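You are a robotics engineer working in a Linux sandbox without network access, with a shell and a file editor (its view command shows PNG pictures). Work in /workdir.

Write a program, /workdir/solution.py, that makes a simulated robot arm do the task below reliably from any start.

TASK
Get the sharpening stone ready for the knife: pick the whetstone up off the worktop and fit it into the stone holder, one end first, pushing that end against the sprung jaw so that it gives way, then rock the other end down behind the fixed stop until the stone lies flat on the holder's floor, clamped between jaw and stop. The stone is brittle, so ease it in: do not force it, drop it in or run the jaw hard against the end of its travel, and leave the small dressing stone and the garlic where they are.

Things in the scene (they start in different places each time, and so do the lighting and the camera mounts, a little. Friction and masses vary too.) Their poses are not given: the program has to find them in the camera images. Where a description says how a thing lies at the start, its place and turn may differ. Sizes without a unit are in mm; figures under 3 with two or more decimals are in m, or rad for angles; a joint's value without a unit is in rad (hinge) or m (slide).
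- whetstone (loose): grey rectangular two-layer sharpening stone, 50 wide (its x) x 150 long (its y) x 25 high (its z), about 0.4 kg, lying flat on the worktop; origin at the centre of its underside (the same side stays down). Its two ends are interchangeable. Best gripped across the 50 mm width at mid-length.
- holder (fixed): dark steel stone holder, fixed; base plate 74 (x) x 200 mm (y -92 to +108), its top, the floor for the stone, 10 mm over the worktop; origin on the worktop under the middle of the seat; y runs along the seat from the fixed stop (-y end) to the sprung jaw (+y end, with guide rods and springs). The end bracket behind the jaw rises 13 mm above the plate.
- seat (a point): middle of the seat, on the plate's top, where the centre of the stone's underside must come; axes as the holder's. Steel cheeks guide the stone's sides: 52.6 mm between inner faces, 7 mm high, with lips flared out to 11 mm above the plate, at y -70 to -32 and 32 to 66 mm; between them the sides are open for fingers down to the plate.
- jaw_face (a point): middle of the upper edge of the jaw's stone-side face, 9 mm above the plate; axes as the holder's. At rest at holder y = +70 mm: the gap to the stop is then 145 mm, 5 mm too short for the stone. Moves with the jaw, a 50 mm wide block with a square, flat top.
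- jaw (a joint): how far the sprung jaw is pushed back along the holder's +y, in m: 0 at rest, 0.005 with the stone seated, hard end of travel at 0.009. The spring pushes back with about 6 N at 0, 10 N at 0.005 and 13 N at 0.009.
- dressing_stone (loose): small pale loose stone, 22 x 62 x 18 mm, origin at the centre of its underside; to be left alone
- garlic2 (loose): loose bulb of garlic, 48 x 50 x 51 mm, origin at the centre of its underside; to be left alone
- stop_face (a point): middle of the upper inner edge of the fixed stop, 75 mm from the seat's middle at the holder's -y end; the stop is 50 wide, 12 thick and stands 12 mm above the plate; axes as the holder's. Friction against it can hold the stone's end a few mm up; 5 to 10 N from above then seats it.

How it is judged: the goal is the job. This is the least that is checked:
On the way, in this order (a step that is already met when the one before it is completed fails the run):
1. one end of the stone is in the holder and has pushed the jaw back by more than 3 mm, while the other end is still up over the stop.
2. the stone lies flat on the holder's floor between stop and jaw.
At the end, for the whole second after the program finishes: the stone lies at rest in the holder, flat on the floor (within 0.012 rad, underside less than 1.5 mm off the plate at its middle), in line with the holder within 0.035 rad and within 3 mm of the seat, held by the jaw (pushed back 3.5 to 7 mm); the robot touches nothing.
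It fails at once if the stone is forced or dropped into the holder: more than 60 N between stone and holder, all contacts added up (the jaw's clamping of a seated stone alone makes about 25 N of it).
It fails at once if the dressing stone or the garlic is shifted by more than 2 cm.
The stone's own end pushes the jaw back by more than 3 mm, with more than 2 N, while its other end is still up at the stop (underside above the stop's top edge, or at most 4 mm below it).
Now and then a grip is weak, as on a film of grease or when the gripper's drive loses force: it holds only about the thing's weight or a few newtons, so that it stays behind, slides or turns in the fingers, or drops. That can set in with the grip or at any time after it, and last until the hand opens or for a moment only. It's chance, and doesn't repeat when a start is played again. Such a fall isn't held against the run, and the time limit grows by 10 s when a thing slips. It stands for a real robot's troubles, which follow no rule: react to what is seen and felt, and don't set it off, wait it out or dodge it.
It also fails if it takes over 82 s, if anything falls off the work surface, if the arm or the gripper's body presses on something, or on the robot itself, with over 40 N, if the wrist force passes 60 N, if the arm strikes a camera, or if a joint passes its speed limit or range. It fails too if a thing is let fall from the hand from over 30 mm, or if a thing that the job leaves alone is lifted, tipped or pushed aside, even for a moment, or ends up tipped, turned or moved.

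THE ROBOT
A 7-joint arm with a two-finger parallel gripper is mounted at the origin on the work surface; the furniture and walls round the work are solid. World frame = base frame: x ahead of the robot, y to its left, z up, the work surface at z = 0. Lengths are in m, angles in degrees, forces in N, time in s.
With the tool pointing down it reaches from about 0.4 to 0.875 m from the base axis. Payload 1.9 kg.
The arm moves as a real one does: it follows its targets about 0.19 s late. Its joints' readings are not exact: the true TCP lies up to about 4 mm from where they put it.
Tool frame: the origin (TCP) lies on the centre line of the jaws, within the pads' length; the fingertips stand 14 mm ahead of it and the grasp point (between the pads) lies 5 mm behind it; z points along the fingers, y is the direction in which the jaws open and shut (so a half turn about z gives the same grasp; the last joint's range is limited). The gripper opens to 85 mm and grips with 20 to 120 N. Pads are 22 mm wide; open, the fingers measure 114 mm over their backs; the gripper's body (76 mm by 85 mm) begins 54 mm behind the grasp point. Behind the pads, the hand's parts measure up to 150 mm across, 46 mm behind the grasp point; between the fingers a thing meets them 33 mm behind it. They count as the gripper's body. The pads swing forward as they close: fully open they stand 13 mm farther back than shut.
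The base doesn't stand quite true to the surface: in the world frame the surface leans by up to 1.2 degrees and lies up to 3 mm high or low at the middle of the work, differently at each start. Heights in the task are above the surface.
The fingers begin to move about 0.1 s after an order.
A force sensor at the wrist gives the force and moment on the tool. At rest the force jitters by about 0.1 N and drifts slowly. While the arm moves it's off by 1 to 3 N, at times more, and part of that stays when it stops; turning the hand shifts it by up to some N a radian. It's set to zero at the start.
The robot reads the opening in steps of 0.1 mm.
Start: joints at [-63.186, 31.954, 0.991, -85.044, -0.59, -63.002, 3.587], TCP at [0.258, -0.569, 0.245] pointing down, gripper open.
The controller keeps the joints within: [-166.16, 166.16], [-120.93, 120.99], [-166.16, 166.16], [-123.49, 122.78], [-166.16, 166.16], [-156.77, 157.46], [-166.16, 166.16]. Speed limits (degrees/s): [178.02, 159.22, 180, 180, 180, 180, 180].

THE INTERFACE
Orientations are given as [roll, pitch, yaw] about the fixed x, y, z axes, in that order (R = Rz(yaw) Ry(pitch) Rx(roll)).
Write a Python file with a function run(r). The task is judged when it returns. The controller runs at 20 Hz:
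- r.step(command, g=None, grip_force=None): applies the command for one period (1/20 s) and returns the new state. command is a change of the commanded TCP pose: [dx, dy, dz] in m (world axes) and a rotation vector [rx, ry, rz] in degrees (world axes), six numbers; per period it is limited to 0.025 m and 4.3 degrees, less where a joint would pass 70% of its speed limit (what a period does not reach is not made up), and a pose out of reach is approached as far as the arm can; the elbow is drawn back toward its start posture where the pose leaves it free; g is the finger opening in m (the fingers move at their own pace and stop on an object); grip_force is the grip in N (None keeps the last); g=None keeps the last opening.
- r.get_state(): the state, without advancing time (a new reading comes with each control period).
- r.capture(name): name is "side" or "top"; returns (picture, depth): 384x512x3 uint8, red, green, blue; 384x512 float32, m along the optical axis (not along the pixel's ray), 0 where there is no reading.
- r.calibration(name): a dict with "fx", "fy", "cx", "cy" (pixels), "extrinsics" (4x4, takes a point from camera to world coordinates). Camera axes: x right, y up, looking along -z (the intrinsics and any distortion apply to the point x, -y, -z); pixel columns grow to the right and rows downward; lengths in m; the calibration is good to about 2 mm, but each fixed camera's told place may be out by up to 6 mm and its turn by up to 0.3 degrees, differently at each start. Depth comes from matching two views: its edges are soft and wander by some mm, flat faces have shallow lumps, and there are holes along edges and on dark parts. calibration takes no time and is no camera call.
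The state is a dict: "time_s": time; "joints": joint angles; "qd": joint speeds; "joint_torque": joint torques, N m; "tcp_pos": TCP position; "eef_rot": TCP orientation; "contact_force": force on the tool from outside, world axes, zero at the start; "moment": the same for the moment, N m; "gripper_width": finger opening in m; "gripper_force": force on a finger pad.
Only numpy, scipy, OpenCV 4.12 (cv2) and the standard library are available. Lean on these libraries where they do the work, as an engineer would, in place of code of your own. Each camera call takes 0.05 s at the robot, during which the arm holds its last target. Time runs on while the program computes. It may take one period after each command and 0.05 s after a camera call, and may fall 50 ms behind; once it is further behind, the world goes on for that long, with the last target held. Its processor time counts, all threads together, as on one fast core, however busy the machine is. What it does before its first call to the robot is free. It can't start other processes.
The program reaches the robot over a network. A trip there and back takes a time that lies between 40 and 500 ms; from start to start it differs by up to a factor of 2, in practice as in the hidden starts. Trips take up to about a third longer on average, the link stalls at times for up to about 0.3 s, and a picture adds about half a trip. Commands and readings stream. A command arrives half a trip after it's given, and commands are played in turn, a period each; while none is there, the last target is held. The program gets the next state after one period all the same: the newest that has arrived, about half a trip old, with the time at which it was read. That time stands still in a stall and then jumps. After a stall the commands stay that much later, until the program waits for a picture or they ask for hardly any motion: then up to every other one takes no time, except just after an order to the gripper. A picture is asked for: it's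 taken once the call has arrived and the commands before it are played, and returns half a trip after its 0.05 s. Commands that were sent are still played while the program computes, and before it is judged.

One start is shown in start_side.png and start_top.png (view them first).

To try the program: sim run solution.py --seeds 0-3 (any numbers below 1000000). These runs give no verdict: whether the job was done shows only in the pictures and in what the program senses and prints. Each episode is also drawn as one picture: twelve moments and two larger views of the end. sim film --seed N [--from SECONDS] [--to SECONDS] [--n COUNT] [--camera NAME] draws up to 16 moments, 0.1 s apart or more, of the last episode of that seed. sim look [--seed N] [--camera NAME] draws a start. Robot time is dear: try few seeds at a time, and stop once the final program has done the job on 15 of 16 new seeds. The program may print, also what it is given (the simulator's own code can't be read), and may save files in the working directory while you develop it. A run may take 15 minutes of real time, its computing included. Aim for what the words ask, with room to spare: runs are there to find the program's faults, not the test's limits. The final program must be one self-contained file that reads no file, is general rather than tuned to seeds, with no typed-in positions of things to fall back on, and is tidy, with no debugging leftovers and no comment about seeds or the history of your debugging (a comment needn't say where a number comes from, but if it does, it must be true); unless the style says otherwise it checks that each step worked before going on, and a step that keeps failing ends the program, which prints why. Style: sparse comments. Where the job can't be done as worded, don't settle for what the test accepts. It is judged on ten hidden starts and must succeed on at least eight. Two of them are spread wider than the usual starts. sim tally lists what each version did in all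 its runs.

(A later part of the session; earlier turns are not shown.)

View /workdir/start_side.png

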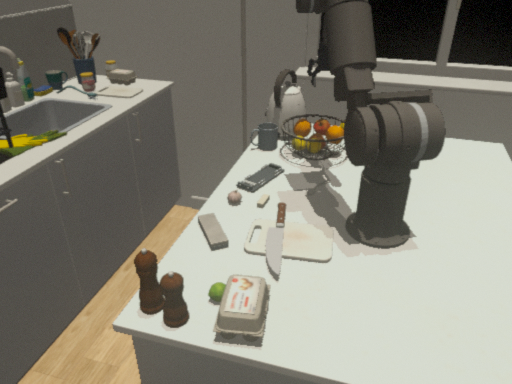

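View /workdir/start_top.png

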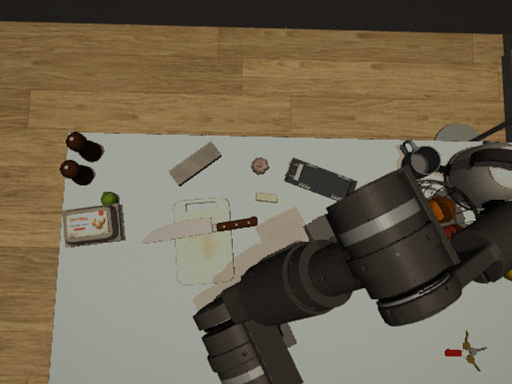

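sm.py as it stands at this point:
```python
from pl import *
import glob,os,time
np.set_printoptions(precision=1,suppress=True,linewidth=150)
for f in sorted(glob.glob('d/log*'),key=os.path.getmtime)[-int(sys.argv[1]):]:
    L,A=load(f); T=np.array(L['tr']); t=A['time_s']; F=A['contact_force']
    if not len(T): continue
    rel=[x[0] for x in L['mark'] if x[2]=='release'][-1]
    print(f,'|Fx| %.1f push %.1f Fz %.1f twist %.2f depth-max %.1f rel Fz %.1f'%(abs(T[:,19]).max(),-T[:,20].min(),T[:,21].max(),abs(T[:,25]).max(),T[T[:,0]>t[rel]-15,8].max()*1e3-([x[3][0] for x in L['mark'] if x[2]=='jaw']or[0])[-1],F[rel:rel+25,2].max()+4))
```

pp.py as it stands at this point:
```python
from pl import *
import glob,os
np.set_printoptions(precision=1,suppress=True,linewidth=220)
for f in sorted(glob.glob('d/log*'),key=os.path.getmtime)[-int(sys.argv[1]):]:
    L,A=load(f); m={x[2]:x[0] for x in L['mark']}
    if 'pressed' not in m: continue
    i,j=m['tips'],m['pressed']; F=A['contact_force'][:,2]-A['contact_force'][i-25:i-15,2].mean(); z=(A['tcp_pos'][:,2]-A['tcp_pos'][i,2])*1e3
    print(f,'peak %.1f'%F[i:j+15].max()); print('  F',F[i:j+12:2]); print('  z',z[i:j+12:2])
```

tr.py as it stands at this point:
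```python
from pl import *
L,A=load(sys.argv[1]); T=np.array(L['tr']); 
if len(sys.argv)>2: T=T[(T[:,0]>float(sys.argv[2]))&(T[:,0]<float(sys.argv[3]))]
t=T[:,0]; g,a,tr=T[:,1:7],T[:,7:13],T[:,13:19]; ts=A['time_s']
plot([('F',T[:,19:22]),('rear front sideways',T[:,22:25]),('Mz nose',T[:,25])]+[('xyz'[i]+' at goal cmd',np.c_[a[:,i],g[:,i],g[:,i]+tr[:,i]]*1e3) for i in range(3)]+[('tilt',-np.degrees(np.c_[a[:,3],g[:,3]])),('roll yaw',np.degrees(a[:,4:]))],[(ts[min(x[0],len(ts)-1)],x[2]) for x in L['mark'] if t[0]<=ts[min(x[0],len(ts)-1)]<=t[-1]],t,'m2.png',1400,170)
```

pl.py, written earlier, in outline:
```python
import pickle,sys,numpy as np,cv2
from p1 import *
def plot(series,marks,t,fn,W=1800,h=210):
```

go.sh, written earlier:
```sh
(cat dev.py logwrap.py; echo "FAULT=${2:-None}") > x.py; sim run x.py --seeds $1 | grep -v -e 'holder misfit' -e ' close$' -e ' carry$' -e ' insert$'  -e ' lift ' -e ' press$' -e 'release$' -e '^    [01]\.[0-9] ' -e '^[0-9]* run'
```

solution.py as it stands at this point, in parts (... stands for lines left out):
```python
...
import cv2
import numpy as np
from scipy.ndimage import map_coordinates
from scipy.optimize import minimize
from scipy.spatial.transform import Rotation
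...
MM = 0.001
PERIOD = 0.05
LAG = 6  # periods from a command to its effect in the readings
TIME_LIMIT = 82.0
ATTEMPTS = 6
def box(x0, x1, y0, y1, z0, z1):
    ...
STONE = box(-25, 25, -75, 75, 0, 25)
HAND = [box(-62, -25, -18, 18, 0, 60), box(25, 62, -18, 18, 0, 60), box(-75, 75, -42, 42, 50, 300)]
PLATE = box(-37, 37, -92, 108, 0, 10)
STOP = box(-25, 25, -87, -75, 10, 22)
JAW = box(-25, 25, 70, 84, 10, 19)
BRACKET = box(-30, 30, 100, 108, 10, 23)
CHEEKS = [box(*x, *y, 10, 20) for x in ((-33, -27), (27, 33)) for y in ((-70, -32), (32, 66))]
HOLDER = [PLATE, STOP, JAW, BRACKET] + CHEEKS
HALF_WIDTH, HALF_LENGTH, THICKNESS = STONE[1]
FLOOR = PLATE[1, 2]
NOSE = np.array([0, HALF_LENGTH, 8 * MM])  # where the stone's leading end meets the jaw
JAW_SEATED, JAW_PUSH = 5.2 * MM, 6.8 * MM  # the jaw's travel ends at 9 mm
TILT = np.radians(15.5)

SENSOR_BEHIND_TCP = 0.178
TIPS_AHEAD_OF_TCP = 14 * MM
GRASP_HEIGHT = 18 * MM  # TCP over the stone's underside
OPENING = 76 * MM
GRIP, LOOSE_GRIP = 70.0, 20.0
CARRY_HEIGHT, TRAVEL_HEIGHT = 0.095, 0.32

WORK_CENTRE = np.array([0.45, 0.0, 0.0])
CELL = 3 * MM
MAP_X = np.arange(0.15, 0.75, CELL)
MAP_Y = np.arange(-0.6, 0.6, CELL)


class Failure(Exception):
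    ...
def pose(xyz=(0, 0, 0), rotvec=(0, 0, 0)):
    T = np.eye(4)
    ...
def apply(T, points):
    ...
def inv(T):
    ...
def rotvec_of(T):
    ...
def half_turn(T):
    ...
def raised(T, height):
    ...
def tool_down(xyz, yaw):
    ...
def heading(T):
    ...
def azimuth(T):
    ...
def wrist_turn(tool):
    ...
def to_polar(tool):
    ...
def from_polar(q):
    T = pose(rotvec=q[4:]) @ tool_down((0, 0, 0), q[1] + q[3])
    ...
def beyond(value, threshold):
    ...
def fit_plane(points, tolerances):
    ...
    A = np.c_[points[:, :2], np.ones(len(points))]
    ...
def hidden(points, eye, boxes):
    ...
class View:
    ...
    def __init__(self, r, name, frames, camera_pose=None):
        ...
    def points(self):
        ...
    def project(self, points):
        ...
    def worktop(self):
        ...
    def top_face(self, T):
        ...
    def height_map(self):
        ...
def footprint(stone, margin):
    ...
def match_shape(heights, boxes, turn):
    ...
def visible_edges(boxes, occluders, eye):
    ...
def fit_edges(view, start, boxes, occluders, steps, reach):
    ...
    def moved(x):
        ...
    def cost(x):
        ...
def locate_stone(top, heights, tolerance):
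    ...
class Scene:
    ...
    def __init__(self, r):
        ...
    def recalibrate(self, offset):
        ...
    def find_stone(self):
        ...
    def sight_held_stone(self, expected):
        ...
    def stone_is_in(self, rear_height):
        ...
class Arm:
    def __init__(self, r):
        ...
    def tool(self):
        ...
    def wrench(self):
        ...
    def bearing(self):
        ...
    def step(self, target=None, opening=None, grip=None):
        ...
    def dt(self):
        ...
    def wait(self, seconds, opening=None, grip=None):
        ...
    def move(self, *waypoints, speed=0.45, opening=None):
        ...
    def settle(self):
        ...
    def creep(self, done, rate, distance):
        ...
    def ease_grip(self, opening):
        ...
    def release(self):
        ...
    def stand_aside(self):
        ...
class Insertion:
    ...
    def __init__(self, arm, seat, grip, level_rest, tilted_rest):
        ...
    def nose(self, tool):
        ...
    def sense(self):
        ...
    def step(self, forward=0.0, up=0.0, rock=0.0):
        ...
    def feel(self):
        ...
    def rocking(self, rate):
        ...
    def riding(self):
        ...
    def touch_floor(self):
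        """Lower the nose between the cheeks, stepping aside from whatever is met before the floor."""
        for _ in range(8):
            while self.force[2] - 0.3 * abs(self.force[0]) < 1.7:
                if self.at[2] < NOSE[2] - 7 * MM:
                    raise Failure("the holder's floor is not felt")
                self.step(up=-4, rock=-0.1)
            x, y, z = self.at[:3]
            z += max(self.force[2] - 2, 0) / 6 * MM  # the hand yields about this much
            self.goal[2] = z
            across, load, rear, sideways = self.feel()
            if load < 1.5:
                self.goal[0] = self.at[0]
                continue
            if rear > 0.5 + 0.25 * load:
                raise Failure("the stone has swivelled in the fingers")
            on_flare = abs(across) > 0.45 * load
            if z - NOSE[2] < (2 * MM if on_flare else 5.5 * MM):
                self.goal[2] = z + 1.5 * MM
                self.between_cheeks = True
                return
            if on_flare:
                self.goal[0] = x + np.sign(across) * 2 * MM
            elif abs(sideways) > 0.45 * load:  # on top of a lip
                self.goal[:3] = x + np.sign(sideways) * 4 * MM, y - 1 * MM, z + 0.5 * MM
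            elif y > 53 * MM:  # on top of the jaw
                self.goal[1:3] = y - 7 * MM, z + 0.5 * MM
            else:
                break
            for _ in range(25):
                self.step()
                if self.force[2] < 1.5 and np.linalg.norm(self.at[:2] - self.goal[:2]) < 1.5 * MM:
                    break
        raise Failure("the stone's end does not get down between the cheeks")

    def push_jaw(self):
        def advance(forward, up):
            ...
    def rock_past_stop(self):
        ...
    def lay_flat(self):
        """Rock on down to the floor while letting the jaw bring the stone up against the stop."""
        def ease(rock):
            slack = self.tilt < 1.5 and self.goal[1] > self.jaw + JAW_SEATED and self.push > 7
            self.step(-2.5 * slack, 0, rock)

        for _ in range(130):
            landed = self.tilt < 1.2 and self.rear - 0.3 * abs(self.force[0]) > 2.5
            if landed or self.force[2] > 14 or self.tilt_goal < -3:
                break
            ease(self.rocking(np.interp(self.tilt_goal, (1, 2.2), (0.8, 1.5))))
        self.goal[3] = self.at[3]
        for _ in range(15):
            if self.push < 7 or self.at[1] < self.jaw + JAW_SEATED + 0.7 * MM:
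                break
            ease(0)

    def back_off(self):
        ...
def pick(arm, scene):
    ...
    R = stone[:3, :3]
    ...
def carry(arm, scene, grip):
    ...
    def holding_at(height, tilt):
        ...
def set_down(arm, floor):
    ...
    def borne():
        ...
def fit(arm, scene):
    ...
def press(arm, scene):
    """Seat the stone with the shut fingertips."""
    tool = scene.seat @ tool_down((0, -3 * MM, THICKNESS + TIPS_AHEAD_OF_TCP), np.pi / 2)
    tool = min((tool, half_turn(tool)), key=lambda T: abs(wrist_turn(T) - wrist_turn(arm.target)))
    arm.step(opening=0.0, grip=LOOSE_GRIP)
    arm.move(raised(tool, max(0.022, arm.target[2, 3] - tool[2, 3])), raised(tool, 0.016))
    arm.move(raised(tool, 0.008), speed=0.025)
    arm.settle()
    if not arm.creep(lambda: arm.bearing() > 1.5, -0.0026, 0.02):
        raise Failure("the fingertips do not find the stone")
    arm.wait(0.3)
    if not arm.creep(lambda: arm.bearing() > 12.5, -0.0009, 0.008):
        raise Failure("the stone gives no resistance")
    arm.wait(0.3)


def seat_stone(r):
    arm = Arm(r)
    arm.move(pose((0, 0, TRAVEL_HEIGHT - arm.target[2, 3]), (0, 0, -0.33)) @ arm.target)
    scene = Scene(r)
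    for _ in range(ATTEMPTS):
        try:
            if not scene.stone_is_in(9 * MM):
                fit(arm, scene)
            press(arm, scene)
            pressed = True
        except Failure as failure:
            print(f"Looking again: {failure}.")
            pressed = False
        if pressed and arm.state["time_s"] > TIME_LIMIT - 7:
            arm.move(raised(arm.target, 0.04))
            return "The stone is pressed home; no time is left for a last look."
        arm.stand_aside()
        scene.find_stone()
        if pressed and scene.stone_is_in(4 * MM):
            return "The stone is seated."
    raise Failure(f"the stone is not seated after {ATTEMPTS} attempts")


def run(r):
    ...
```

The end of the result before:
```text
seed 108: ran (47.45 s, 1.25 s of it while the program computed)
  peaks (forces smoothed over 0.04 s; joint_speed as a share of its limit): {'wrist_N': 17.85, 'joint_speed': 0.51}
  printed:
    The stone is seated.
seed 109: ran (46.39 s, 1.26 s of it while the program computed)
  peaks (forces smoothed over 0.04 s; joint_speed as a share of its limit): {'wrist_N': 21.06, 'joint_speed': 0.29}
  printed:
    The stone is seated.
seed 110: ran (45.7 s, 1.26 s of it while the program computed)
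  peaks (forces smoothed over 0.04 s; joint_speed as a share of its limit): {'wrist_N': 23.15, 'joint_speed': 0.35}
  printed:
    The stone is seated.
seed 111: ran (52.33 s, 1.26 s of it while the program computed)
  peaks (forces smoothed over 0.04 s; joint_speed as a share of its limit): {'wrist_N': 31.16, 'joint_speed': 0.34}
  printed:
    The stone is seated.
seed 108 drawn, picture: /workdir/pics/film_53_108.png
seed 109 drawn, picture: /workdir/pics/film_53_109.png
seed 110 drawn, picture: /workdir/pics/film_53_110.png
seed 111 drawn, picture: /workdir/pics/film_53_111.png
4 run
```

```bash
cd /workdir && sh go.sh 111,107 | grep -v -e misfit; python3 sm.py 2; python3 pp.py 2; cat pk.py
```

```text
seed 111: ran (72.88 s, 1.84 s of it while the program computed)
  peaks (forces smoothed over 0.04 s; joint_speed as a share of its limit): {'wrist_N': 31.25, 'joint_speed': 0.34}
  printed:
    11.9 FAIL
    Looking again: the stone has left the fingers.
    15.7 seat error [112.91 423.49 -10.  ] [ 74.62 359.   -10.  ] [151.2  487.98 -10.  ]
    23.3 FAIL
    Looking again: the stone has left the fingers.
    27.1 seat error [111.85 423.23 -10.  ] [ 73.16 358.98 -10.  ] [150.54 487.48 -10.  ]
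    35.5 weight [ 0.13  0.11 -3.86] -0.64
    39.2 top 113 [0.19 1.14 2.07]
    39.2 across -0.2 -0.0093 0.0001
    44.1 touch 6.38 -0.21 -3.49 3.76 -6.85
    46.5 touch -0.36 -2.56 -0.13 4.65 1.91
    50.7 jaw 73.02 10.62 -1.41
    52.2 pushed 11.67 8.32
    55.5 past 0 11.58 7.2 -1.22
    58.8 down -0.45 5.01 -1.24 [-2.44 -8.81  6.74] 3.85
    65.8 tips 0.77
    67.5 pressed 25.41 -0.95
    70.4 seat error [0.   0.13 0.23] [ -0.   -74.87  -0.87] [ 0.   75.12  1.33]
    The stone is seated.
    log d/log_207642.pkl
seed 107: ran (48.9 s, 1.27 s of it while the program computed)
  peaks (forces smoothed over 0.04 s; joint_speed as a share of its limit): {'wrist_N': 20.58, 'joint_speed': 0.46}
  printed:
    11.7 weight [ 0.11 -0.03 -3.21] 2.19
    14.2 top 97 [-0.47  0.14  0.88]
    14.2 across 1.14 2.75 -0.13
    19.5 touch 5.05 -0.07 -1.64 0.77 1.43
    22.3 touch -1.51 -0.46 -8.84 7.52 -7.84
    26.5 jaw 72.98 10.04 -0.44
    28.0 pushed 11.88 8.01
    31.3 past 0 10.86 6.78 -0.34
    34.9 down -0.74 5.04 -0.32 [-2.39 -5.57  7.58] 3.9
    42.2 tips 0.68
    43.6 pressed 18.55 -0.0221
    46.7 seat error [ 0.    0.38 -0.79] [  0.   -74.62  -1.01] [-0.   75.38 -0.57]
    The stone is seated.
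    log d/log_183835.pkl
seed 107 drawn, picture: /workdir/pics/film_55_107.png
seed 111 drawn, picture: /workdir/pics/film_55_111.png
d/log_183835.pkl |Fx| 20.1 push 12.9 Fz 11.8 twist 1.03 depth-max 7.5 rel Fz 10.6
d/log_207642.pkl |Fx| 10.3 push 13.0 Fz 6.7 twist 0.62 depth-max 7.7 rel Fz 11.4
d/log_183835.pkl peak 18.4
  F [ 4.1  6.9  6.9  7.2  7.3  7.6  7.2  7.2  7.2  7.8  7.5 16.6 18.1 18.2 18.3 18.2 18.  -1.4 -0.8 -1.2 -0.1]
  z [ 0.  -0.1 -0.3 -0.3 -0.4 -0.4 -0.4 -0.4 -0.4 -0.4 -0.4 -0.6 -0.6 -0.6 -0.6 -0.6 -0.6 -0.1  8.2 28.1 58.3]
d/log_207642.pkl peak 30.8
  F [ 1.6  1.5  5.4  6.8  7.3  7.3  6.7  7.8  8.5  8.8  9.   9.2  9.6 10.3 14.3 18.2 21.8 25.3 28.3 30.8  2.9 -1.5 -2.2 -0.9]
  z [ 0.  -0.3 -0.5 -0.6 -0.7 -0.8 -0.9 -1.  -1.1 -1.2 -1.3 -1.3 -1.4 -1.5 -1.5 -1.5 -1.6 -1.6 -1.6 -1.6 -1.4  4.2 21.6 47.2]
from pl import *
np.set_printoptions(precision=1,suppress=True,linewidth=150)
for f in sys.argv[1:]:
    L,A=load(f); F=np.linalg.norm(A['contact_force'],axis=1); t=A['time_s']; print(f)
    for i in np.nonzero(F>24)[0]:
        if F[i]>=F[max(i-8,0):i+8].max():
            print('  t',round(t[i],2),[x[2] for x in L['mark'] if x[0]<=i][-1],A['contact_force'][i],'Fz',A['contact_force'][i-6:i+6,2],'w',A['gripper_width'][i-3:i+3]*1e3,'gf',A['gripper_force'][i-3:i+3])
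```

```bash
cd /workdir && python3 tr.py d/log_183835.pkl 17 30
```

View /workdir/m2.png

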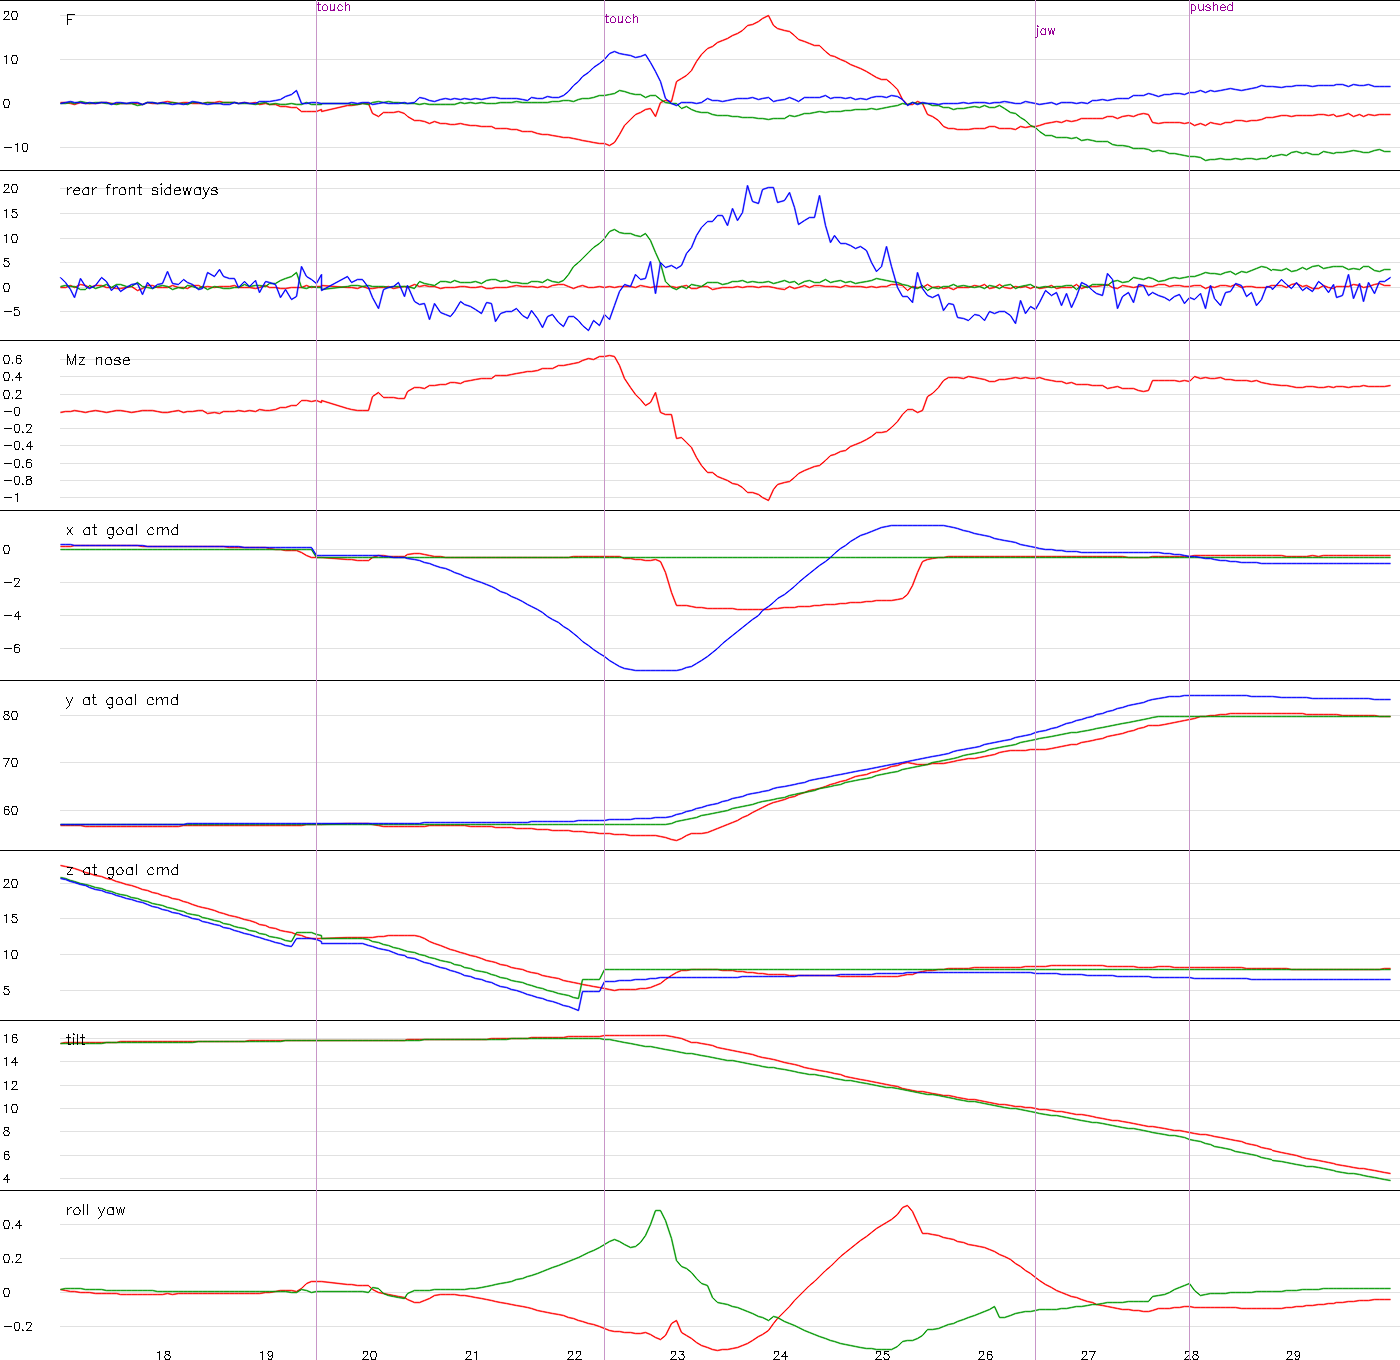

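```bash
cd /workdir && python3 - <<'E'
s=open('dev.py').read()
a="""                self.goal[2] = z + 1.5 * MM
                self.between_cheeks = True
"""
b="""                self.trim[0] = np.clip(self.goal[0] + self.trim[0] - self.at[0], -2 * MM, 2 * MM)  # anti-windup
                self.goal[0], self.goal[2] = self.at[0], z + 1.5 * MM
                self.between_cheeks = True
"""
assert a in s; s=s.replace(a,b)
a=s[s.index("    if not arm.creep(lambda: arm.bearing() > 1.5, -0.0026, 0.02):"):s.index("def seat_stone")]
b='''    if not arm.creep(lambda: arm.bearing() > 1.5, -0.0022, 0.02):
        raise Failure("the fingertips do not find the stone")
    mark('tips', (arm.tool()[2, 3] - tool[2, 3]) * 1e3)
    for i in range(250):
        if arm.bearing() > PRESS_FORCE:
            mark('pressed', arm.bearing(), (arm.tool()[2, 3] - tool[2, 3]) * 1e3)
            arm.step(raised(arm.target, 3 * MM))
            return
        arm.step(raised(arm.target, -0.65 * MM * arm.dt() * (i >= LAG)))
    raise Failure("the stone gives no resistance")


'''
s=s.replace(a,b)
s=s.replace("GRIP, LOOSE_GRIP = 70.0, 20.0\n","GRIP, LOOSE_GRIP = 70.0, 20.0\nPRESS_FORCE = 12.5\n")
open('dev.py','w').write(s)
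E
sh go.sh 111,107 | grep -v -e misfit; python3 sm.py 2; python3 pp.py 2
```

```text
seed 111: ran (53.48 s, 1.32 s of it while the program computed)
  peaks (forces smoothed over 0.04 s; joint_speed as a share of its limit): {'wrist_N': 16.11, 'joint_speed': 0.34}
  printed:
    12.6 weight [-0.   -0.   -3.96] 2.56
    16.5 top 105 [-0.32  0.48  1.59]
    16.5 across -0.72 0.99 -0.0071
    21.4 touch 6.85 -0.3 -3.36 4.22 -5.26
    23.8 touch 0.53 -2.65 0.06 4.88 2.87
    27.9 jaw 68.24 10.29 -1.01
    29.8 pushed 12.47 7.99
    33.0 past 0 12.85 7.24 -0.89
    37.0 down -1.06 4.96 -0.95 [-2.42 -9.47  6.24] 4.0
    43.9 tips 1.89
    48.4 pressed 13.07 -0.86
    51.3 seat error [ 0.   -0.15 -0.05] [ -0.   -75.15  -0.25] [ 0.   74.85  0.15]
    The stone is seated.
    log d/log_207642.pkl
seed 107: ran (49.79 s, 1.33 s of it while the program computed)
  peaks (forces smoothed over 0.04 s; joint_speed as a share of its limit): {'wrist_N': 20.52, 'joint_speed': 0.46}
  printed:
    11.7 weight [ 0.09  0.27 -3.44] 0.31
    14.2 top 88 [0.52 1.39 2.24]
    14.2 across 0.14 3.05 -0.15
    19.6 touch 4.46 -0.045 -1.84 0.36 -0.93
    22.4 touch -2.03 -0.42 -6.74 6.82 -3.73
    27.1 jaw 73.94 9.38 -2.59
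    28.6 pushed 11.49 7.19
    31.6 past 0 10.97 6.77 -2.35
    35.2 down -0.71 5.07 -1.66 [-2.27 -7.21  7.  ] 3.36
    43.1 tips 0.68
    44.5 pressed 15.03 0.0034
    47.6 seat error [0.   0.69 0.04] [  0.   -74.31  -0.2 ] [ 0.   75.69  0.29]
    The stone is seated.
    log d/log_183835.pkl
seed 107 drawn, picture: /workdir/pics/film_57_107.png
seed 111 drawn, picture: /workdir/pics/film_57_111.png
d/log_183835.pkl |Fx| 7.2 push 12.8 Fz 11.8 twist 0.57 depth-max 7.5 rel Fz 9.1
d/log_207642.pkl |Fx| 14.8 push 13.4 Fz 7.2 twist 0.79 depth-max 7.7 rel Fz 9.7
d/log_183835.pkl peak 16.3
  F [ 4.7  5.6  6.9  7.1  7.1  7.2  7.1  7.1  6.9  7.2  7.4  7.2  7.7 14.9 16.2 16.2 16.2 -0.3 -1.7  0.1]
  z [ 0.  -0.1 -0.2 -0.3 -0.3 -0.3 -0.3 -0.3 -0.3 -0.3 -0.3 -0.3 -0.4 -0.6 -0.6 -0.6 -0.6  2.4 15.2 39. ]
d/log_207642.pkl peak 15.9
  F [ 1.3  1.7  1.4  1.6  1.4  1.8  2.4  3.3  4.9  6.6  6.7  6.   6.4  6.9  7.8  7.3  7.7  8.1  9.8  9.9  9.7 10.  10.   9.5  9.7  9.9 10.2 10.1 10.  10.   9.6 10.3 10.1  9.7 10.   9.8 10.3 10.4  9.9 10.3 10.4 10.5 10.7
 11.  12.2 13.4 15.5 15.3 -1.1 -1.2 -0.9]
  z [ 0.  -0.2 -0.4 -0.5 -0.5 -0.6 -0.6 -0.7 -0.7 -0.8 -0.8 -0.9 -1.  -1.  -1.1 -1.2 -1.2 -1.3 -1.3 -1.4 -1.4 -1.5 -1.5 -1.6 -1.6 -1.7 -1.8 -1.8 -1.8 -1.8 -2.  -2.  -2.  -2.1 -2.1 -2.2 -2.2 -2.3 -2.3 -2.4 -2.4 -2.5 -2.5
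 -2.6 -2.6 -2.6 -2.7 -2.7 -1.6  8.1 24.6]
```

```bash
cd /workdir && sed -i 's/^PRESS_FORCE = 12.5/PRESS_FORCE = 14.0/' dev.py && grep -vE '^\s*(mark|trace)\(' dev.py > solution.py && python3 -m py_compile solution.py && sed -n '/^def press/,/^def seat_stone/p' solution.py && awk 'length>120' solution.py; sim run solution.py --seeds 112-115
```

```text
def press(arm, scene):
    """Seat the stone with the shut fingertips."""
    tool = scene.seat @ tool_down((0, -3 * MM, THICKNESS + TIPS_AHEAD_OF_TCP), np.pi / 2)
    tool = min((tool, half_turn(tool)), key=lambda T: abs(wrist_turn(T) - wrist_turn(arm.target)))
    arm.step(opening=0.0, grip=LOOSE_GRIP)
    arm.move(raised(tool, max(0.022, arm.target[2, 3] - tool[2, 3])), raised(tool, 0.016))
    arm.move(raised(tool, 0.008), speed=0.025)
    arm.settle()
    if not arm.creep(lambda: arm.bearing() > 1.5, -0.0022, 0.02):
        raise Failure("the fingertips do not find the stone")
    for i in range(250):
        if arm.bearing() > PRESS_FORCE:
            arm.step(raised(arm.target, 3 * MM))
            return
        arm.step(raised(arm.target, -0.65 * MM * arm.dt() * (i >= LAG)))
    raise Failure("the stone gives no resistance")


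def seat_stone(r):
seed 112: ran (50.14 s, 1.21 s of it while the program computed)
  peaks (forces smoothed over 0.04 s; joint_speed as a share of its limit): {'wrist_N': 27.28, 'joint_speed': 0.39}
  printed:
    The stone is seated.
seed 113: ran (48.93 s, 1.28 s of it while the program computed)
  peaks (forces smoothed over 0.04 s; joint_speed as a share of its limit): {'wrist_N': 17.25, 'joint_speed': 0.46}
  printed:
    The stone is seated.
seed 114: ran (46.04 s, 1.18 s of it while the program computed)
  peaks (forces smoothed over 0.04 s; joint_speed as a share of its limit): {'wrist_N': 16.22, 'joint_speed': 0.3}
  printed:
    The stone is seated.
seed 115: ran (45.78 s, 1.29 s of it while the program computed)
  peaks (forces smoothed over 0.04 s; joint_speed as a share of its limit): {'wrist_N': 24.65, 'joint_speed': 0.33}
  printed:
    The stone is seated.
seed 112 drawn, picture: /workdir/pics/film_61_112.png
seed 113 drawn, picture: /workdir/pics/film_61_113.png
seed 114 drawn, picture: /workdir/pics/film_61_114.png
seed 115 drawn, picture: /workdir/pics/film_61_115.png
4 run
```

```bash
cd /workdir && sh go.sh 112 | grep -v -e misfit; python3 sm.py 1; python3 pp.py 1; python3 pk.py $(ls -t d/log_* | head -1)
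```

```text
seed 112: ran (50.3 s, 1.23 s of it while the program computed)
  peaks (forces smoothed over 0.04 s; joint_speed as a share of its limit): {'wrist_N': 39.64, 'joint_speed': 0.39}
  printed:
    12.1 weight [ 0.04 -0.02 -4.68] -1.44
    14.3 top 82 [-0.33  0.84  2.07]
    14.3 across -6.71 -3.03 -1.53
    18.6 touch 10.03 0.08 -0.34 3.58 -4.38
    22.5 touch -1.0 -4.57 -3.64 5.43 -1.61
    26.5 jaw 71.54 10.46 -7.24
    28.0 pushed 12.44 8.16
    31.8 past 2 12.01 6.82 -7.03
    34.6 down -0.17 4.71 -6.89 [ 0.53 -8.41  6.78] 3.5
    45.0 tips -3.82
    45.2 pressed 15.24 -3.91
    48.1 seat error [0.   0.8  0.56] [ -0.   -74.19   1.3 ] [ 0.   75.8  -0.19]
    The stone is seated.
    log d/log_161110.pkl
seed 112 drawn, picture: /workdir/pics/film_62_112.png
d/log_161110.pkl |Fx| 15.5 push 13.5 Fz 10.7 twist 0.74 depth-max 7.0 rel Fz 44.7
d/log_161110.pkl peak 15.7
  F [ 7.9 11.1 15.3 15.5 15.7  2.5 -1.2 -1.3 -0.6]
  z [ 0.  -0.  -0.1 -0.1 -0.1  0.   4.4 17.6 44.9]
d/log_161110.pkl
  t 35.04 release [-4.4 -4.  40.7] Fz [ 8.2 14.1 20.  27.1 32.1 38.9 40.7 28.2 10.7 -1.  -5.7 -8.6] w [48. 48. 48. 48. 48. 48.] gf [82.6 83.2 84.  84.3 82.7 80.7]
```

```bash
cd /workdir && python3 tr.py d/log_161110.pkl 26 36; cp m2.png m3.png; python3 pl.py d/log_161110.pkl 32.5 37.5; python3 - <<'E'
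import pickle,numpy as np
np.set_printoptions(precision=2,suppress=True,linewidth=200)
L=pickle.load(open('d/log_161110.pkl','rb'))
for x in L['st']:
    if 34.2<x['time_s']<36: print(round(x['time_s'],2),x['g'] and round(x['g']*1e3,2),round(x['gripper_width']*1e3,1),round(float(x['gripper_force']),1),np.array(x['tcp_pos'])*1e3,np.array(x['contact_force']),x['cmd']*[1e3,1e3,1e3,1,1,1],np.array(x['joints']))
E
```

View /workdir/m2.png

```text
34.23 None 48.0 79.3 [ 428.13 -146.81   31.81] [ 2.51 -9.77 -1.02] [ 0.02 -0.02 -0.07  0.03 -0.02  0.  ] [ -10.45   38.13   -5.28 -120.1     7.64  -21.49   77.73]
34.29 None 48.0 79.3 [ 428.14 -146.9    31.79] [  1.7  -10.22  -1.29] [ 0.   -0.01 -0.07  0.03 -0.02  0.  ] [ -10.52   38.13   -5.24 -120.08    7.68  -21.54   77.66]
34.33 None 48.0 79.3 [ 428.13 -146.96   31.77] [  1.36 -10.07  -1.16] [-0.   -0.   -0.07  0.03 -0.02  0.  ] [ -10.57   38.13   -5.21 -120.06    7.7   -21.57   77.61]
34.38 None 48.0 79.3 [ 428.13 -147.03   31.74] [  0.66 -10.18  -0.6 ] [ 0.   -0.   -0.08  0.03 -0.02  0.  ] [ -10.63   38.13   -5.18 -120.05    7.73  -21.6    77.55]
34.44 None 48.0 79.3 [ 428.13 -147.12   31.69] [  0.43 -10.13  -0.76] [ 0.    0.   -0.08  0.03 -0.02  0.  ] [ -10.7    38.13   -5.14 -120.03    7.77  -21.62   77.48]
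34.49 None 48.0 79.3 [ 428.12 -147.18   31.65] [  0.37 -10.35  -0.6 ] [ 0.    0.01 -0.08  0.03 -0.02  0.  ] [ -10.76   38.13   -5.11 -120.03    7.8   -21.64   77.42]
34.54 None 48.0 79.4 [ 428.12 -147.25   31.59] [  0.26 -10.35  -0.33] [ 0.    0.01 -0.08  0.03 -0.02  0.  ] [ -10.81   38.13   -5.07 -120.02    7.84  -21.65   77.36]
34.58 None 48.0 79.4 [ 428.11 -147.29   31.54] [ -0.18 -10.26  -0.24] [ 0.    0.02 -0.08  0.03 -0.02  0.  ] [ -10.86   38.13   -5.04 -120.02    7.87  -21.66   77.31]
34.63 None 48.0 79.7 [ 428.1  -147.32   31.48] [-0.57 -9.48  2.6 ] [ 0.    0.02 -0.08  0.03 -0.02  0.  ] [ -10.92   38.13   -5.01 -120.02    7.9   -21.66   77.25]
34.68 None 48.0 80.1 [ 428.11 -147.34   31.43] [-1.01 -9.24  5.91] [-6.82 -0.43  2.06 -0.46  0.58  0.05] [ -10.97   38.13   -4.97 -120.01    7.95  -21.66   77.19]
34.73 48.0 48.0 80.4 [ 428.13 -147.35   31.37] [-1.29 -8.79  8.2 ] [ 0.  0.  0.  0. -0. -0.] [ -11.03   38.13   -4.94 -120.01    7.99  -21.67   77.13]
34.78 48.14 48.0 81.1 [ 428.13 -147.36   31.33] [-2.08 -7.56 14.06] [ 0.  0.  0.  0. -0. -0.] [ -11.08   38.12   -4.9  -120.01    8.03  -21.67   77.06]
34.83 48.29 48.0 81.8 [ 428.13 -147.37   31.29] [-3.12 -6.83 19.97] [ 0.  0.  0.  0. -0. -0.] [ -11.13   38.12   -4.87 -120.01    8.08  -21.67   77.  ]
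34.89 48.44 48.0 82.6 [ 428.12 -147.37   31.24] [-4.43 -5.26 27.12] [ 0.  0.  0.  0. -0. -0.] [ -11.19   38.11   -4.84 -120.01    8.13  -21.67   76.92]
34.93 48.59 48.0 83.2 [ 428.12 -147.38   31.21] [-5.1  -4.52 32.13] [ 0.  0.  0.  0. -0. -0.] [ -11.23   38.11   -4.81 -120.01    8.17  -21.67   76.86]
34.99 48.74 48.0 84.0 [ 428.12 -147.39   31.16] [-5.7  -3.81 38.94] [ 0.  0.  0.  0. -0. -0.] [ -11.28   38.11   -4.78 -120.01    8.22  -21.68   76.78]
35.04 48.89 48.0 84.3 [ 428.11 -147.38   31.15] [-4.44 -4.03 40.66] [ 0.  0.  0.  0. -0. -0.] [ -11.31   38.11   -4.76 -120.01    8.25  -21.68   76.74]
35.08 49.04 48.0 82.7 [ 428.12 -147.38   31.21] [-3.94 -5.62 28.16] [ 0.  0.  0.  0. -0. -0.] [ -11.31   38.1    -4.76 -120.01    8.25  -21.68   76.74]
35.13 49.19 48.0 80.7 [ 428.12 -147.36   31.31] [-2.09 -9.85 10.72] [ 0.  0.  0.  0. -0. -0.] [ -11.31   38.08   -4.76 -120.01    8.25  -21.69   76.74]
35.19 49.34 48.0 79.3 [ 428.08 -147.44   31.38] [ 1.61 -8.82 -1.03] [ 0.  0.  0.  0. -0. -0.] [ -11.25   38.09   -4.82 -120.01    8.25  -21.69   76.74]
35.23 49.49 48.0 78.8 [ 428.02 -147.61   31.46] [  4.73 -10.07  -5.74] [ 0.  0.  0.  0. -0. -0.] [ -11.21   38.09   -4.87 -120.01    8.25  -21.68   76.74]
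35.28 49.64 48.0 78.4 [ 427.98 -147.7    31.54] [ 7.06 -8.63 -8.57] [ 0.  0.  0.  0. -0. -0.] [ -11.16   38.09   -4.93 -120.01    8.25  -21.68   76.74]
35.34 49.79 48.7 50.4 [ 427.99 -147.64   31.59] [ 7.35 -8.93 -9.24] [ 0.  0.  0.  0. -0. -0.] [ -11.12   38.09   -4.95 -120.      8.25  -21.68   76.74]
35.39 49.94 48.9 43.9 [ 427.98 -147.63   31.62] [ 8.14 -8.49 -9.67] [ 0.  0.  0.  0. -0. -0.] [ -11.1    38.09   -4.97 -120.      8.26  -21.68   76.74]
35.43 50.09 49.0 38.8 [ 427.98 -147.62   31.64] [  8.29  -8.19 -10.  ] [ 0.  0.  0.  0. -0. -0.] [ -11.08   38.09   -4.98 -120.      8.26  -21.68   76.74]
35.49 50.24 49.2 33.2 [ 427.98 -147.61   31.66] [  8.64  -8.22 -10.34] [ 0.  0.  0.  0. -0. -0.] [ -11.07   38.09   -4.99 -120.      8.26  -21.68   76.74]
35.53 50.39 49.3 28.1 [ 427.98 -147.6    31.67] [  8.75  -8.07 -10.57] [ 0.  0.  0.  0. -0. -0.] [ -11.06   38.09   -5.   -120.      8.26  -21.68   76.74]
35.58 76.0 49.4 22.8 [ 427.98 -147.6    31.68] [  8.9   -7.91 -11.1 ] [ 0.  0.  0.  0. -0. -0.] [ -11.06   38.09   -5.01 -120.      8.26  -21.68   76.74]
35.64 76.0 49.6 17.4 [ 427.97 -147.54   31.69] [ 9.24 -8.69 -9.1 ] [ 0.  0.  0.  0. -0. -0.] [ -11.05   38.09   -5.02 -120.      8.31  -21.68   76.73]
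35.68 76.0 49.7 12.5 [ 427.95 -147.51   31.69] [ 9.54 -7.25 -8.27] [ 0.  0.  0.  0. -0. -0.] [ -11.04   38.09   -5.03 -120.      8.34  -21.68   76.74]
35.73 76.0 49.7 7.8 [ 427.91 -147.43   31.71] [ 7.67 -6.62 -3.82] [ 0.  0.  0.  0. -0. -0.] [ -11.04   38.09   -5.03 -120.      8.37  -21.68   76.74]
35.79 76.0 49.9 3.3 [ 427.81 -147.4    31.7 ] [ 4.75 -5.02 -2.1 ] [ 0.  0.  0.  0. -0. -0.] [ -11.03   38.09   -5.04 -120.01    8.4   -21.69   76.74]
35.83 76.0 50.0 2.4 [ 427.76 -147.38   31.71] [ 4.15 -4.76 -2.21] [ 0.  0.  0.  0. -0. -0.] [ -11.02   38.09   -5.05 -120.01    8.42  -21.69   76.74]
35.89 76.0 50.2 2.3 [ 427.69 -147.31   31.71] [ 4.2  -4.79 -2.11] [ 0.  0.  0.  0. -0. -0.] [ -11.02   38.09   -5.06 -120.01    8.44  -21.7    76.74]
35.93 76.0 50.3 2.1 [ 427.63 -147.29   31.71] [ 4.1  -5.02 -3.09] [ 0.  0.  0.  0. -0. -0.] [ -11.01   38.09   -5.07 -120.01    8.44  -21.71   76.75]
35.98 None 53.9 0.0 [ 427.07 -146.93   31.69] [ 0.86 -1.19 -0.02] [0.   0.   0.58 0.   0.   0.  ] [ -11.     38.09   -5.07 -120.01    8.48  -21.82   76.7 ]
```

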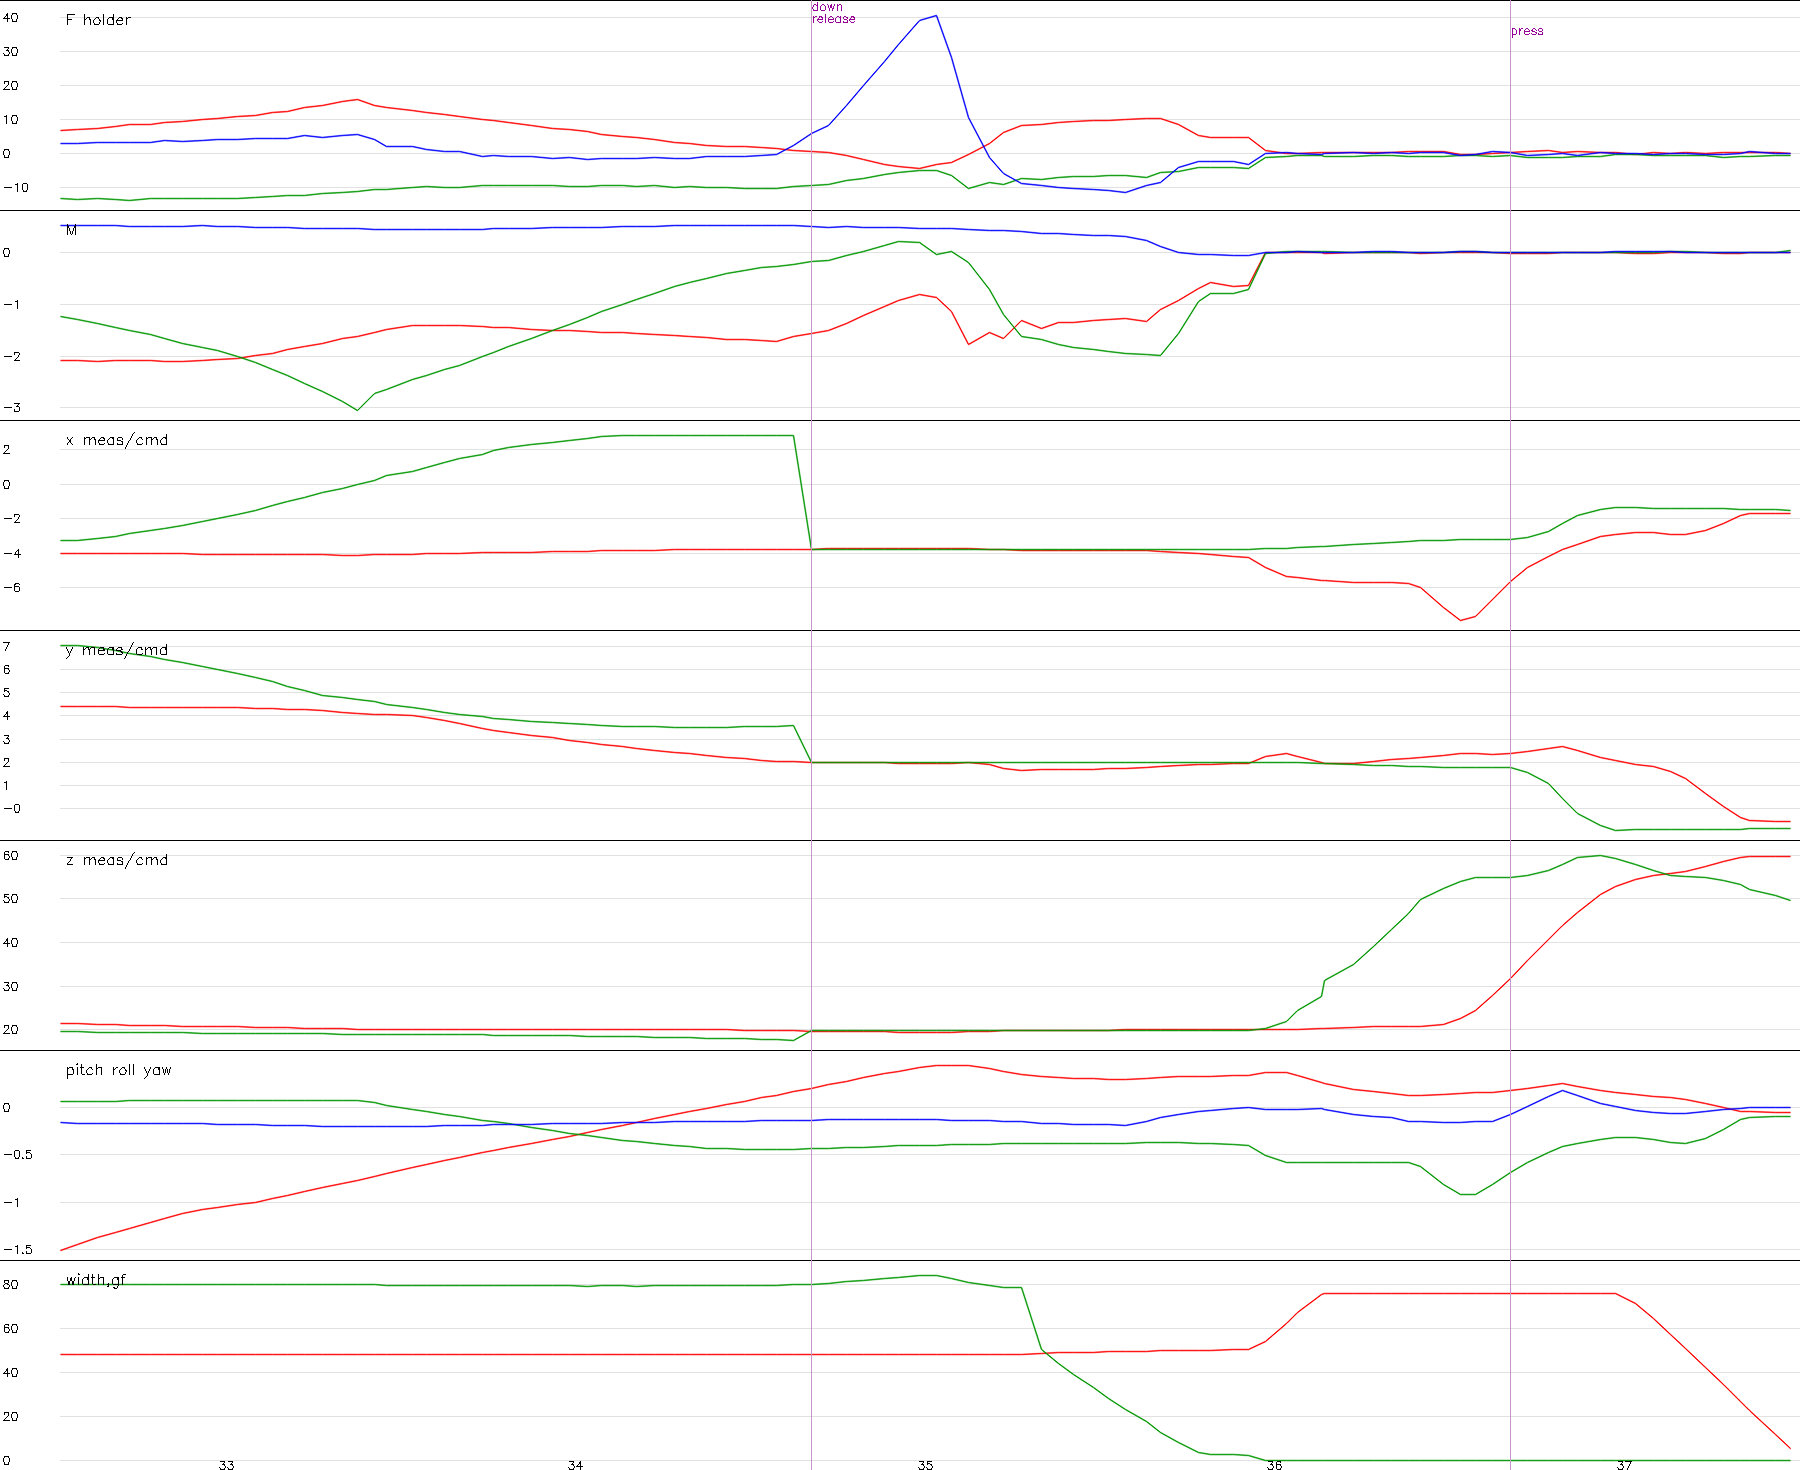

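```bash
cd /workdir && cat > pq.py <<'E'
from pl import *
import glob,os
np.set_printoptions(precision=1,suppress=True,linewidth=220)
for f in sorted(glob.glob('d/log*'),key=os.path.getmtime)[-int(sys.argv[1]):]:
    L,A=load(f); m={x[2]:x for x in L['mark']}
    if 'pressed' not in m or 'down' not in m or 'tips' not in m: continue
    i,j=m['tips'][0],m['pressed'][0]; F=A['contact_force'][:,2]-A['contact_force'][i-25:i-15,2].mean(); z=(A['tcp_pos'][:,2]-A['tcp_pos'][i,2])*1e3
    d=m['down'][0]; 
    slid=[round(F[k],1) for k in range(i,j-6,6) if z[k]-z[k+6]>0.1 and abs(F[k+6]-F[k])<1]
    T=np.array(L['tr']); td=A['time_s'][d]; k=np.searchsorted(T[:,0],td-1.5)
    print(f,'tilt %.2f rel %.1f | travel %.1f peak %.1f'%(m['down'][3][0],A['contact_force'][d:d+25,2].max()+4,z[j],F[i:j+15].max()),slid)
E
python3 pq.py 30
```

```text
d/log_175529.pkl tilt -0.80 rel 10.3 | travel -0.4 peak 17.4 []
d/log_172881.pkl tilt -0.83 rel 4.1 | travel -0.2 peak 15.3 []
d/log_179860.pkl tilt 2.12 rel 4.5 | travel -0.2 peak 13.9 []
d/log_216350.pkl tilt -0.74 rel 15.0 | travel -0.9 peak 15.2 []
d/log_187184.pkl tilt -0.33 rel 7.8 | travel -0.3 peak 13.2 []
d/log_206318.pkl tilt -0.62 rel 19.8 | travel -0.4 peak 12.2 []
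d/log_202359.pkl tilt -0.47 rel 20.9 | travel -0.0 peak 17.3 []
d/log_190997.pkl tilt -0.20 rel 9.0 | travel -0.5 peak 22.7 []
d/log_165528.pkl tilt -0.23 rel 12.1 | travel -0.3 peak 12.5 []
d/log_183362.pkl tilt -0.81 rel 5.3 | travel -0.2 peak 13.0 []
d/log_161600.pkl tilt -0.16 rel 12.0 | travel -0.1 peak 18.8 []
d/log_214456.pkl tilt -0.62 rel 12.7 | travel -0.3 peak 12.0 [np.float64(11.2)]
d/log_162397.pkl tilt -0.44 rel 12.3 | travel -0.2 peak 9.7 []
d/log_173728.pkl tilt -0.84 rel 4.4 | travel -0.3 peak 11.2 []
d/log_176674.pkl tilt -0.23 rel 11.6 | travel -1.4 peak 10.2 [np.float64(3.9), np.float64(9.2)]
d/log_189755.pkl tilt -0.61 rel 4.5 | travel -0.5 peak 10.0 []
d/log_220654.pkl tilt -0.44 rel 15.0 | travel -1.4 peak 16.8 [np.float64(4.1), np.float64(5.5)]
d/log_222159.pkl tilt -0.64 rel 13.9 | travel -0.3 peak 13.0 []
d/log_188822.pkl tilt -0.28 rel 12.6 | travel -0.2 peak 11.9 []
d/log_164529.pkl tilt 1.47 rel 20.7 | travel -1.1 peak 10.2 [np.float64(8.8), np.float64(9.2), np.float64(9.0)]
d/log_172300.pkl tilt -0.01 rel 12.7 | travel -0.1 peak 18.3 []
d/log_180295.pkl tilt -0.01 rel 7.2 | travel -0.7 peak 19.1 []
d/log_152739.pkl tilt -1.05 rel 8.5 | travel -0.4 peak 19.4 []
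d/log_172242.pkl tilt -0.38 rel 12.3 | travel -1.0 peak 19.1 []
d/log_146837.pkl tilt -1.36 rel 8.7 | travel -0.6 peak 23.2 []
d/log_183835.pkl tilt -0.71 rel 9.1 | travel -0.6 peak 16.3 []
d/log_207642.pkl tilt -1.06 rel 9.7 | travel -2.6 peak 15.9 [np.float64(1.3), np.float64(1.6), np.float64(6.6), np.float64(6.4), np.float64(9.8), np.float64(10.0), np.float64(9.7), np.float64(10.1), np.float64(9.6), np.float64(9.7), np.float64(10.3), np.float64(10.3)]
d/log_161110.pkl tilt -0.17 rel 44.7 | travel -0.1 peak 15.7 []
```

```bash
cd /workdir && python3 - <<'E'
s=open('dev.py').read()
a='''        """Rock on down to the floor while letting the jaw bring the stone up against the stop."""
'''
b='''        """Rock on down to level while letting the jaw bring the stone up against the stop.

        A firmly gripped stone that lands on both ends is too stiff to stop in time, so the
        rocking ends slowly and what is left of the way is done by the fingertips afterwards.
        """
'''
assert a in s; s=s.replace(a,b)
a='''            if landed or self.force[2] > 14 or self.tilt_goal < -3:
                break
            ease(self.rocking(np.interp(self.tilt_goal, (1, 2.2), (0.8, 1.5))))
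'''
b='''            if landed or self.force[2] > 12 or self.tilt_goal < 0.1:
                break
            ease(self.rocking(np.interp(self.tilt_goal, (0.3, 1.8), (0.3, 1.5))))
'''
assert a in s; s=s.replace(a,b)
s=s.replace("arm.move(raised(tool, 0.008), speed=0.025)","arm.move(raised(tool, 0.009), speed=0.025)")
open('dev.py','w').write(s)
E
sh go.sh 112,115,111 | grep -v -e misfit -e ' top ' -e across -e weight; python3 sm.py 3; python3 pp.py 3
```

```text
seed 112: ran (50.58 s, 1.36 s of it while the program computed)
  peaks (forces smoothed over 0.04 s; joint_speed as a share of its limit): {'wrist_N': 18.37, 'joint_speed': 0.45}
  printed:
    18.9 touch 9.7 0.1 -0.39 3.66 -4.86
    22.8 touch -1.44 -4.75 -0.37 4.91 2.56
    26.9 jaw 71.92 10.37 -5.52
    28.4 pushed 11.05 8.1
    32.1 past 0 11.65 6.85 -5.57
    34.0 down 0.32 5.64 -5.98 [ 7.53 -7.58 12.76] 5.07
    44.9 tips -3.73
    45.5 pressed 14.38 -3.9
    48.3 seat error [0.   0.71 0.47] [ -0.   -74.29   0.85] [ 0.   75.71  0.09]
    The stone is seated.
    log d/log_161110.pkl
seed 115: ran (46.78 s, 1.31 s of it while the program computed)
  peaks (forces smoothed over 0.04 s; joint_speed as a share of its limit): {'wrist_N': 21.99, 'joint_speed': 0.33}
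  printed:
    19.8 touch -0.96 -0.19 0.19 4.48 1.1
    23.8 jaw 71.42 10.77 0.0329
    25.4 pushed 11.6 8.48
    28.8 past 0 11.93 7.0 -0.21
    31.0 down 0.31 5.18 -0.22 [-1.02 -9.73  8.58] 3.05
    40.6 tips -1.94
    41.8 pressed 19.55 -2.29
    44.6 seat error [-0.   -0.29  0.19] [ -0.   -75.29   0.31] [-0.000e+00  7.471e+01  7.000e-02]
    The stone is seated.
    log d/log_192032.pkl
seed 111: ran (51.89 s, 1.34 s of it while the program computed)
  peaks (forces smoothed over 0.04 s; joint_speed as a share of its limit): {'wrist_N': 19.31, 'joint_speed': 0.34}
  printed:
    21.4 touch 7.07 -0.36 -3.9 4.57 -7.08
    23.8 touch 0.72 -2.77 0.0418 4.74 3.97
    27.6 jaw 67.21 10.68 -1.24
    29.3 pushed 12.32 8.43
    32.7 past 0 13.01 7.45 -1.01
    35.7 down 0.12 4.87 -1.03 [-4.8  -9.12 -0.14] 0.47
    43.2 tips 1.64
    46.7 pressed 14.56 -0.88
    49.6 seat error [ 0.   -0.04  0.18] [-0.000e+00 -7.504e+01  1.000e-02] [ 0.   74.96  0.35]
    The stone is seated.
    log d/log_207642.pkl
seed 111 drawn, picture: /workdir/pics/film_65_111.png
seed 112 drawn, picture: /workdir/pics/film_65_112.png
seed 115 drawn, picture: /workdir/pics/film_65_115.png
d/log_192032.pkl |Fx| 1.7 push 12.6 Fz 8.6 twist 0.17 depth-max 7.0 rel Fz 9.5
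d/log_207642.pkl |Fx| 14.9 push 13.2 Fz 6.8 twist 0.82 depth-max 7.6 rel Fz 4.4
d/log_161110.pkl |Fx| 7.5 push 12.5 Fz 12.8 twist 0.38 depth-max 7.1 rel Fz 17.4
d/log_192032.pkl peak 22.0
  F [ 6.1  5.8  8.7  9.   9.3  9.3  9.2  9.1  9.3  9.3  9.7  9.8 21.7 21.9 21.9 -0.5 -2.1  0. ]
  z [ 0.  -0.1 -0.2 -0.2 -0.2 -0.2 -0.2 -0.2 -0.2 -0.2 -0.3 -0.3 -0.3 -0.3 -0.3  0.8 10.  30.7]
d/log_207642.pkl peak 18.7
  F [ 1.4  1.2  1.5  3.9  6.   5.3  6.5  5.9  6.9  5.8  7.1  8.1  9.1  9.3  9.5  9.9 10.1 10.   9.8  9.8  9.3  9.7 10.1  9.8  9.9  9.8  9.7  9.7 10.1 10.  10.3 10.3 10.6 12.6 14.3 15.5 15.5 18.  14.2 -1.3 -2.1]
  z [ 0.  -0.2 -0.4 -0.6 -0.6 -0.7 -0.8 -0.9 -0.9 -1.  -1.  -1.1 -1.2 -1.2 -1.3 -1.3 -1.4 -1.5 -1.5 -1.6 -1.7 -1.7 -1.8 -1.8 -1.9 -2.  -2.  -2.1 -2.1 -2.2 -2.2 -2.3 -2.3 -2.4 -2.4 -2.4 -2.4 -2.4 -2.4 -0.6  9.9]
d/log_161110.pkl peak 17.8
  F [ 3.1 11.  12.3 13.1 13.3 13.6 15.  17.7 17.8 -0.3 -1.5 -1.4]
  z [ 0.  -0.1 -0.1 -0.1 -0.1 -0.1 -0.1 -0.1 -0.1  1.1 10.3 30.8]
```

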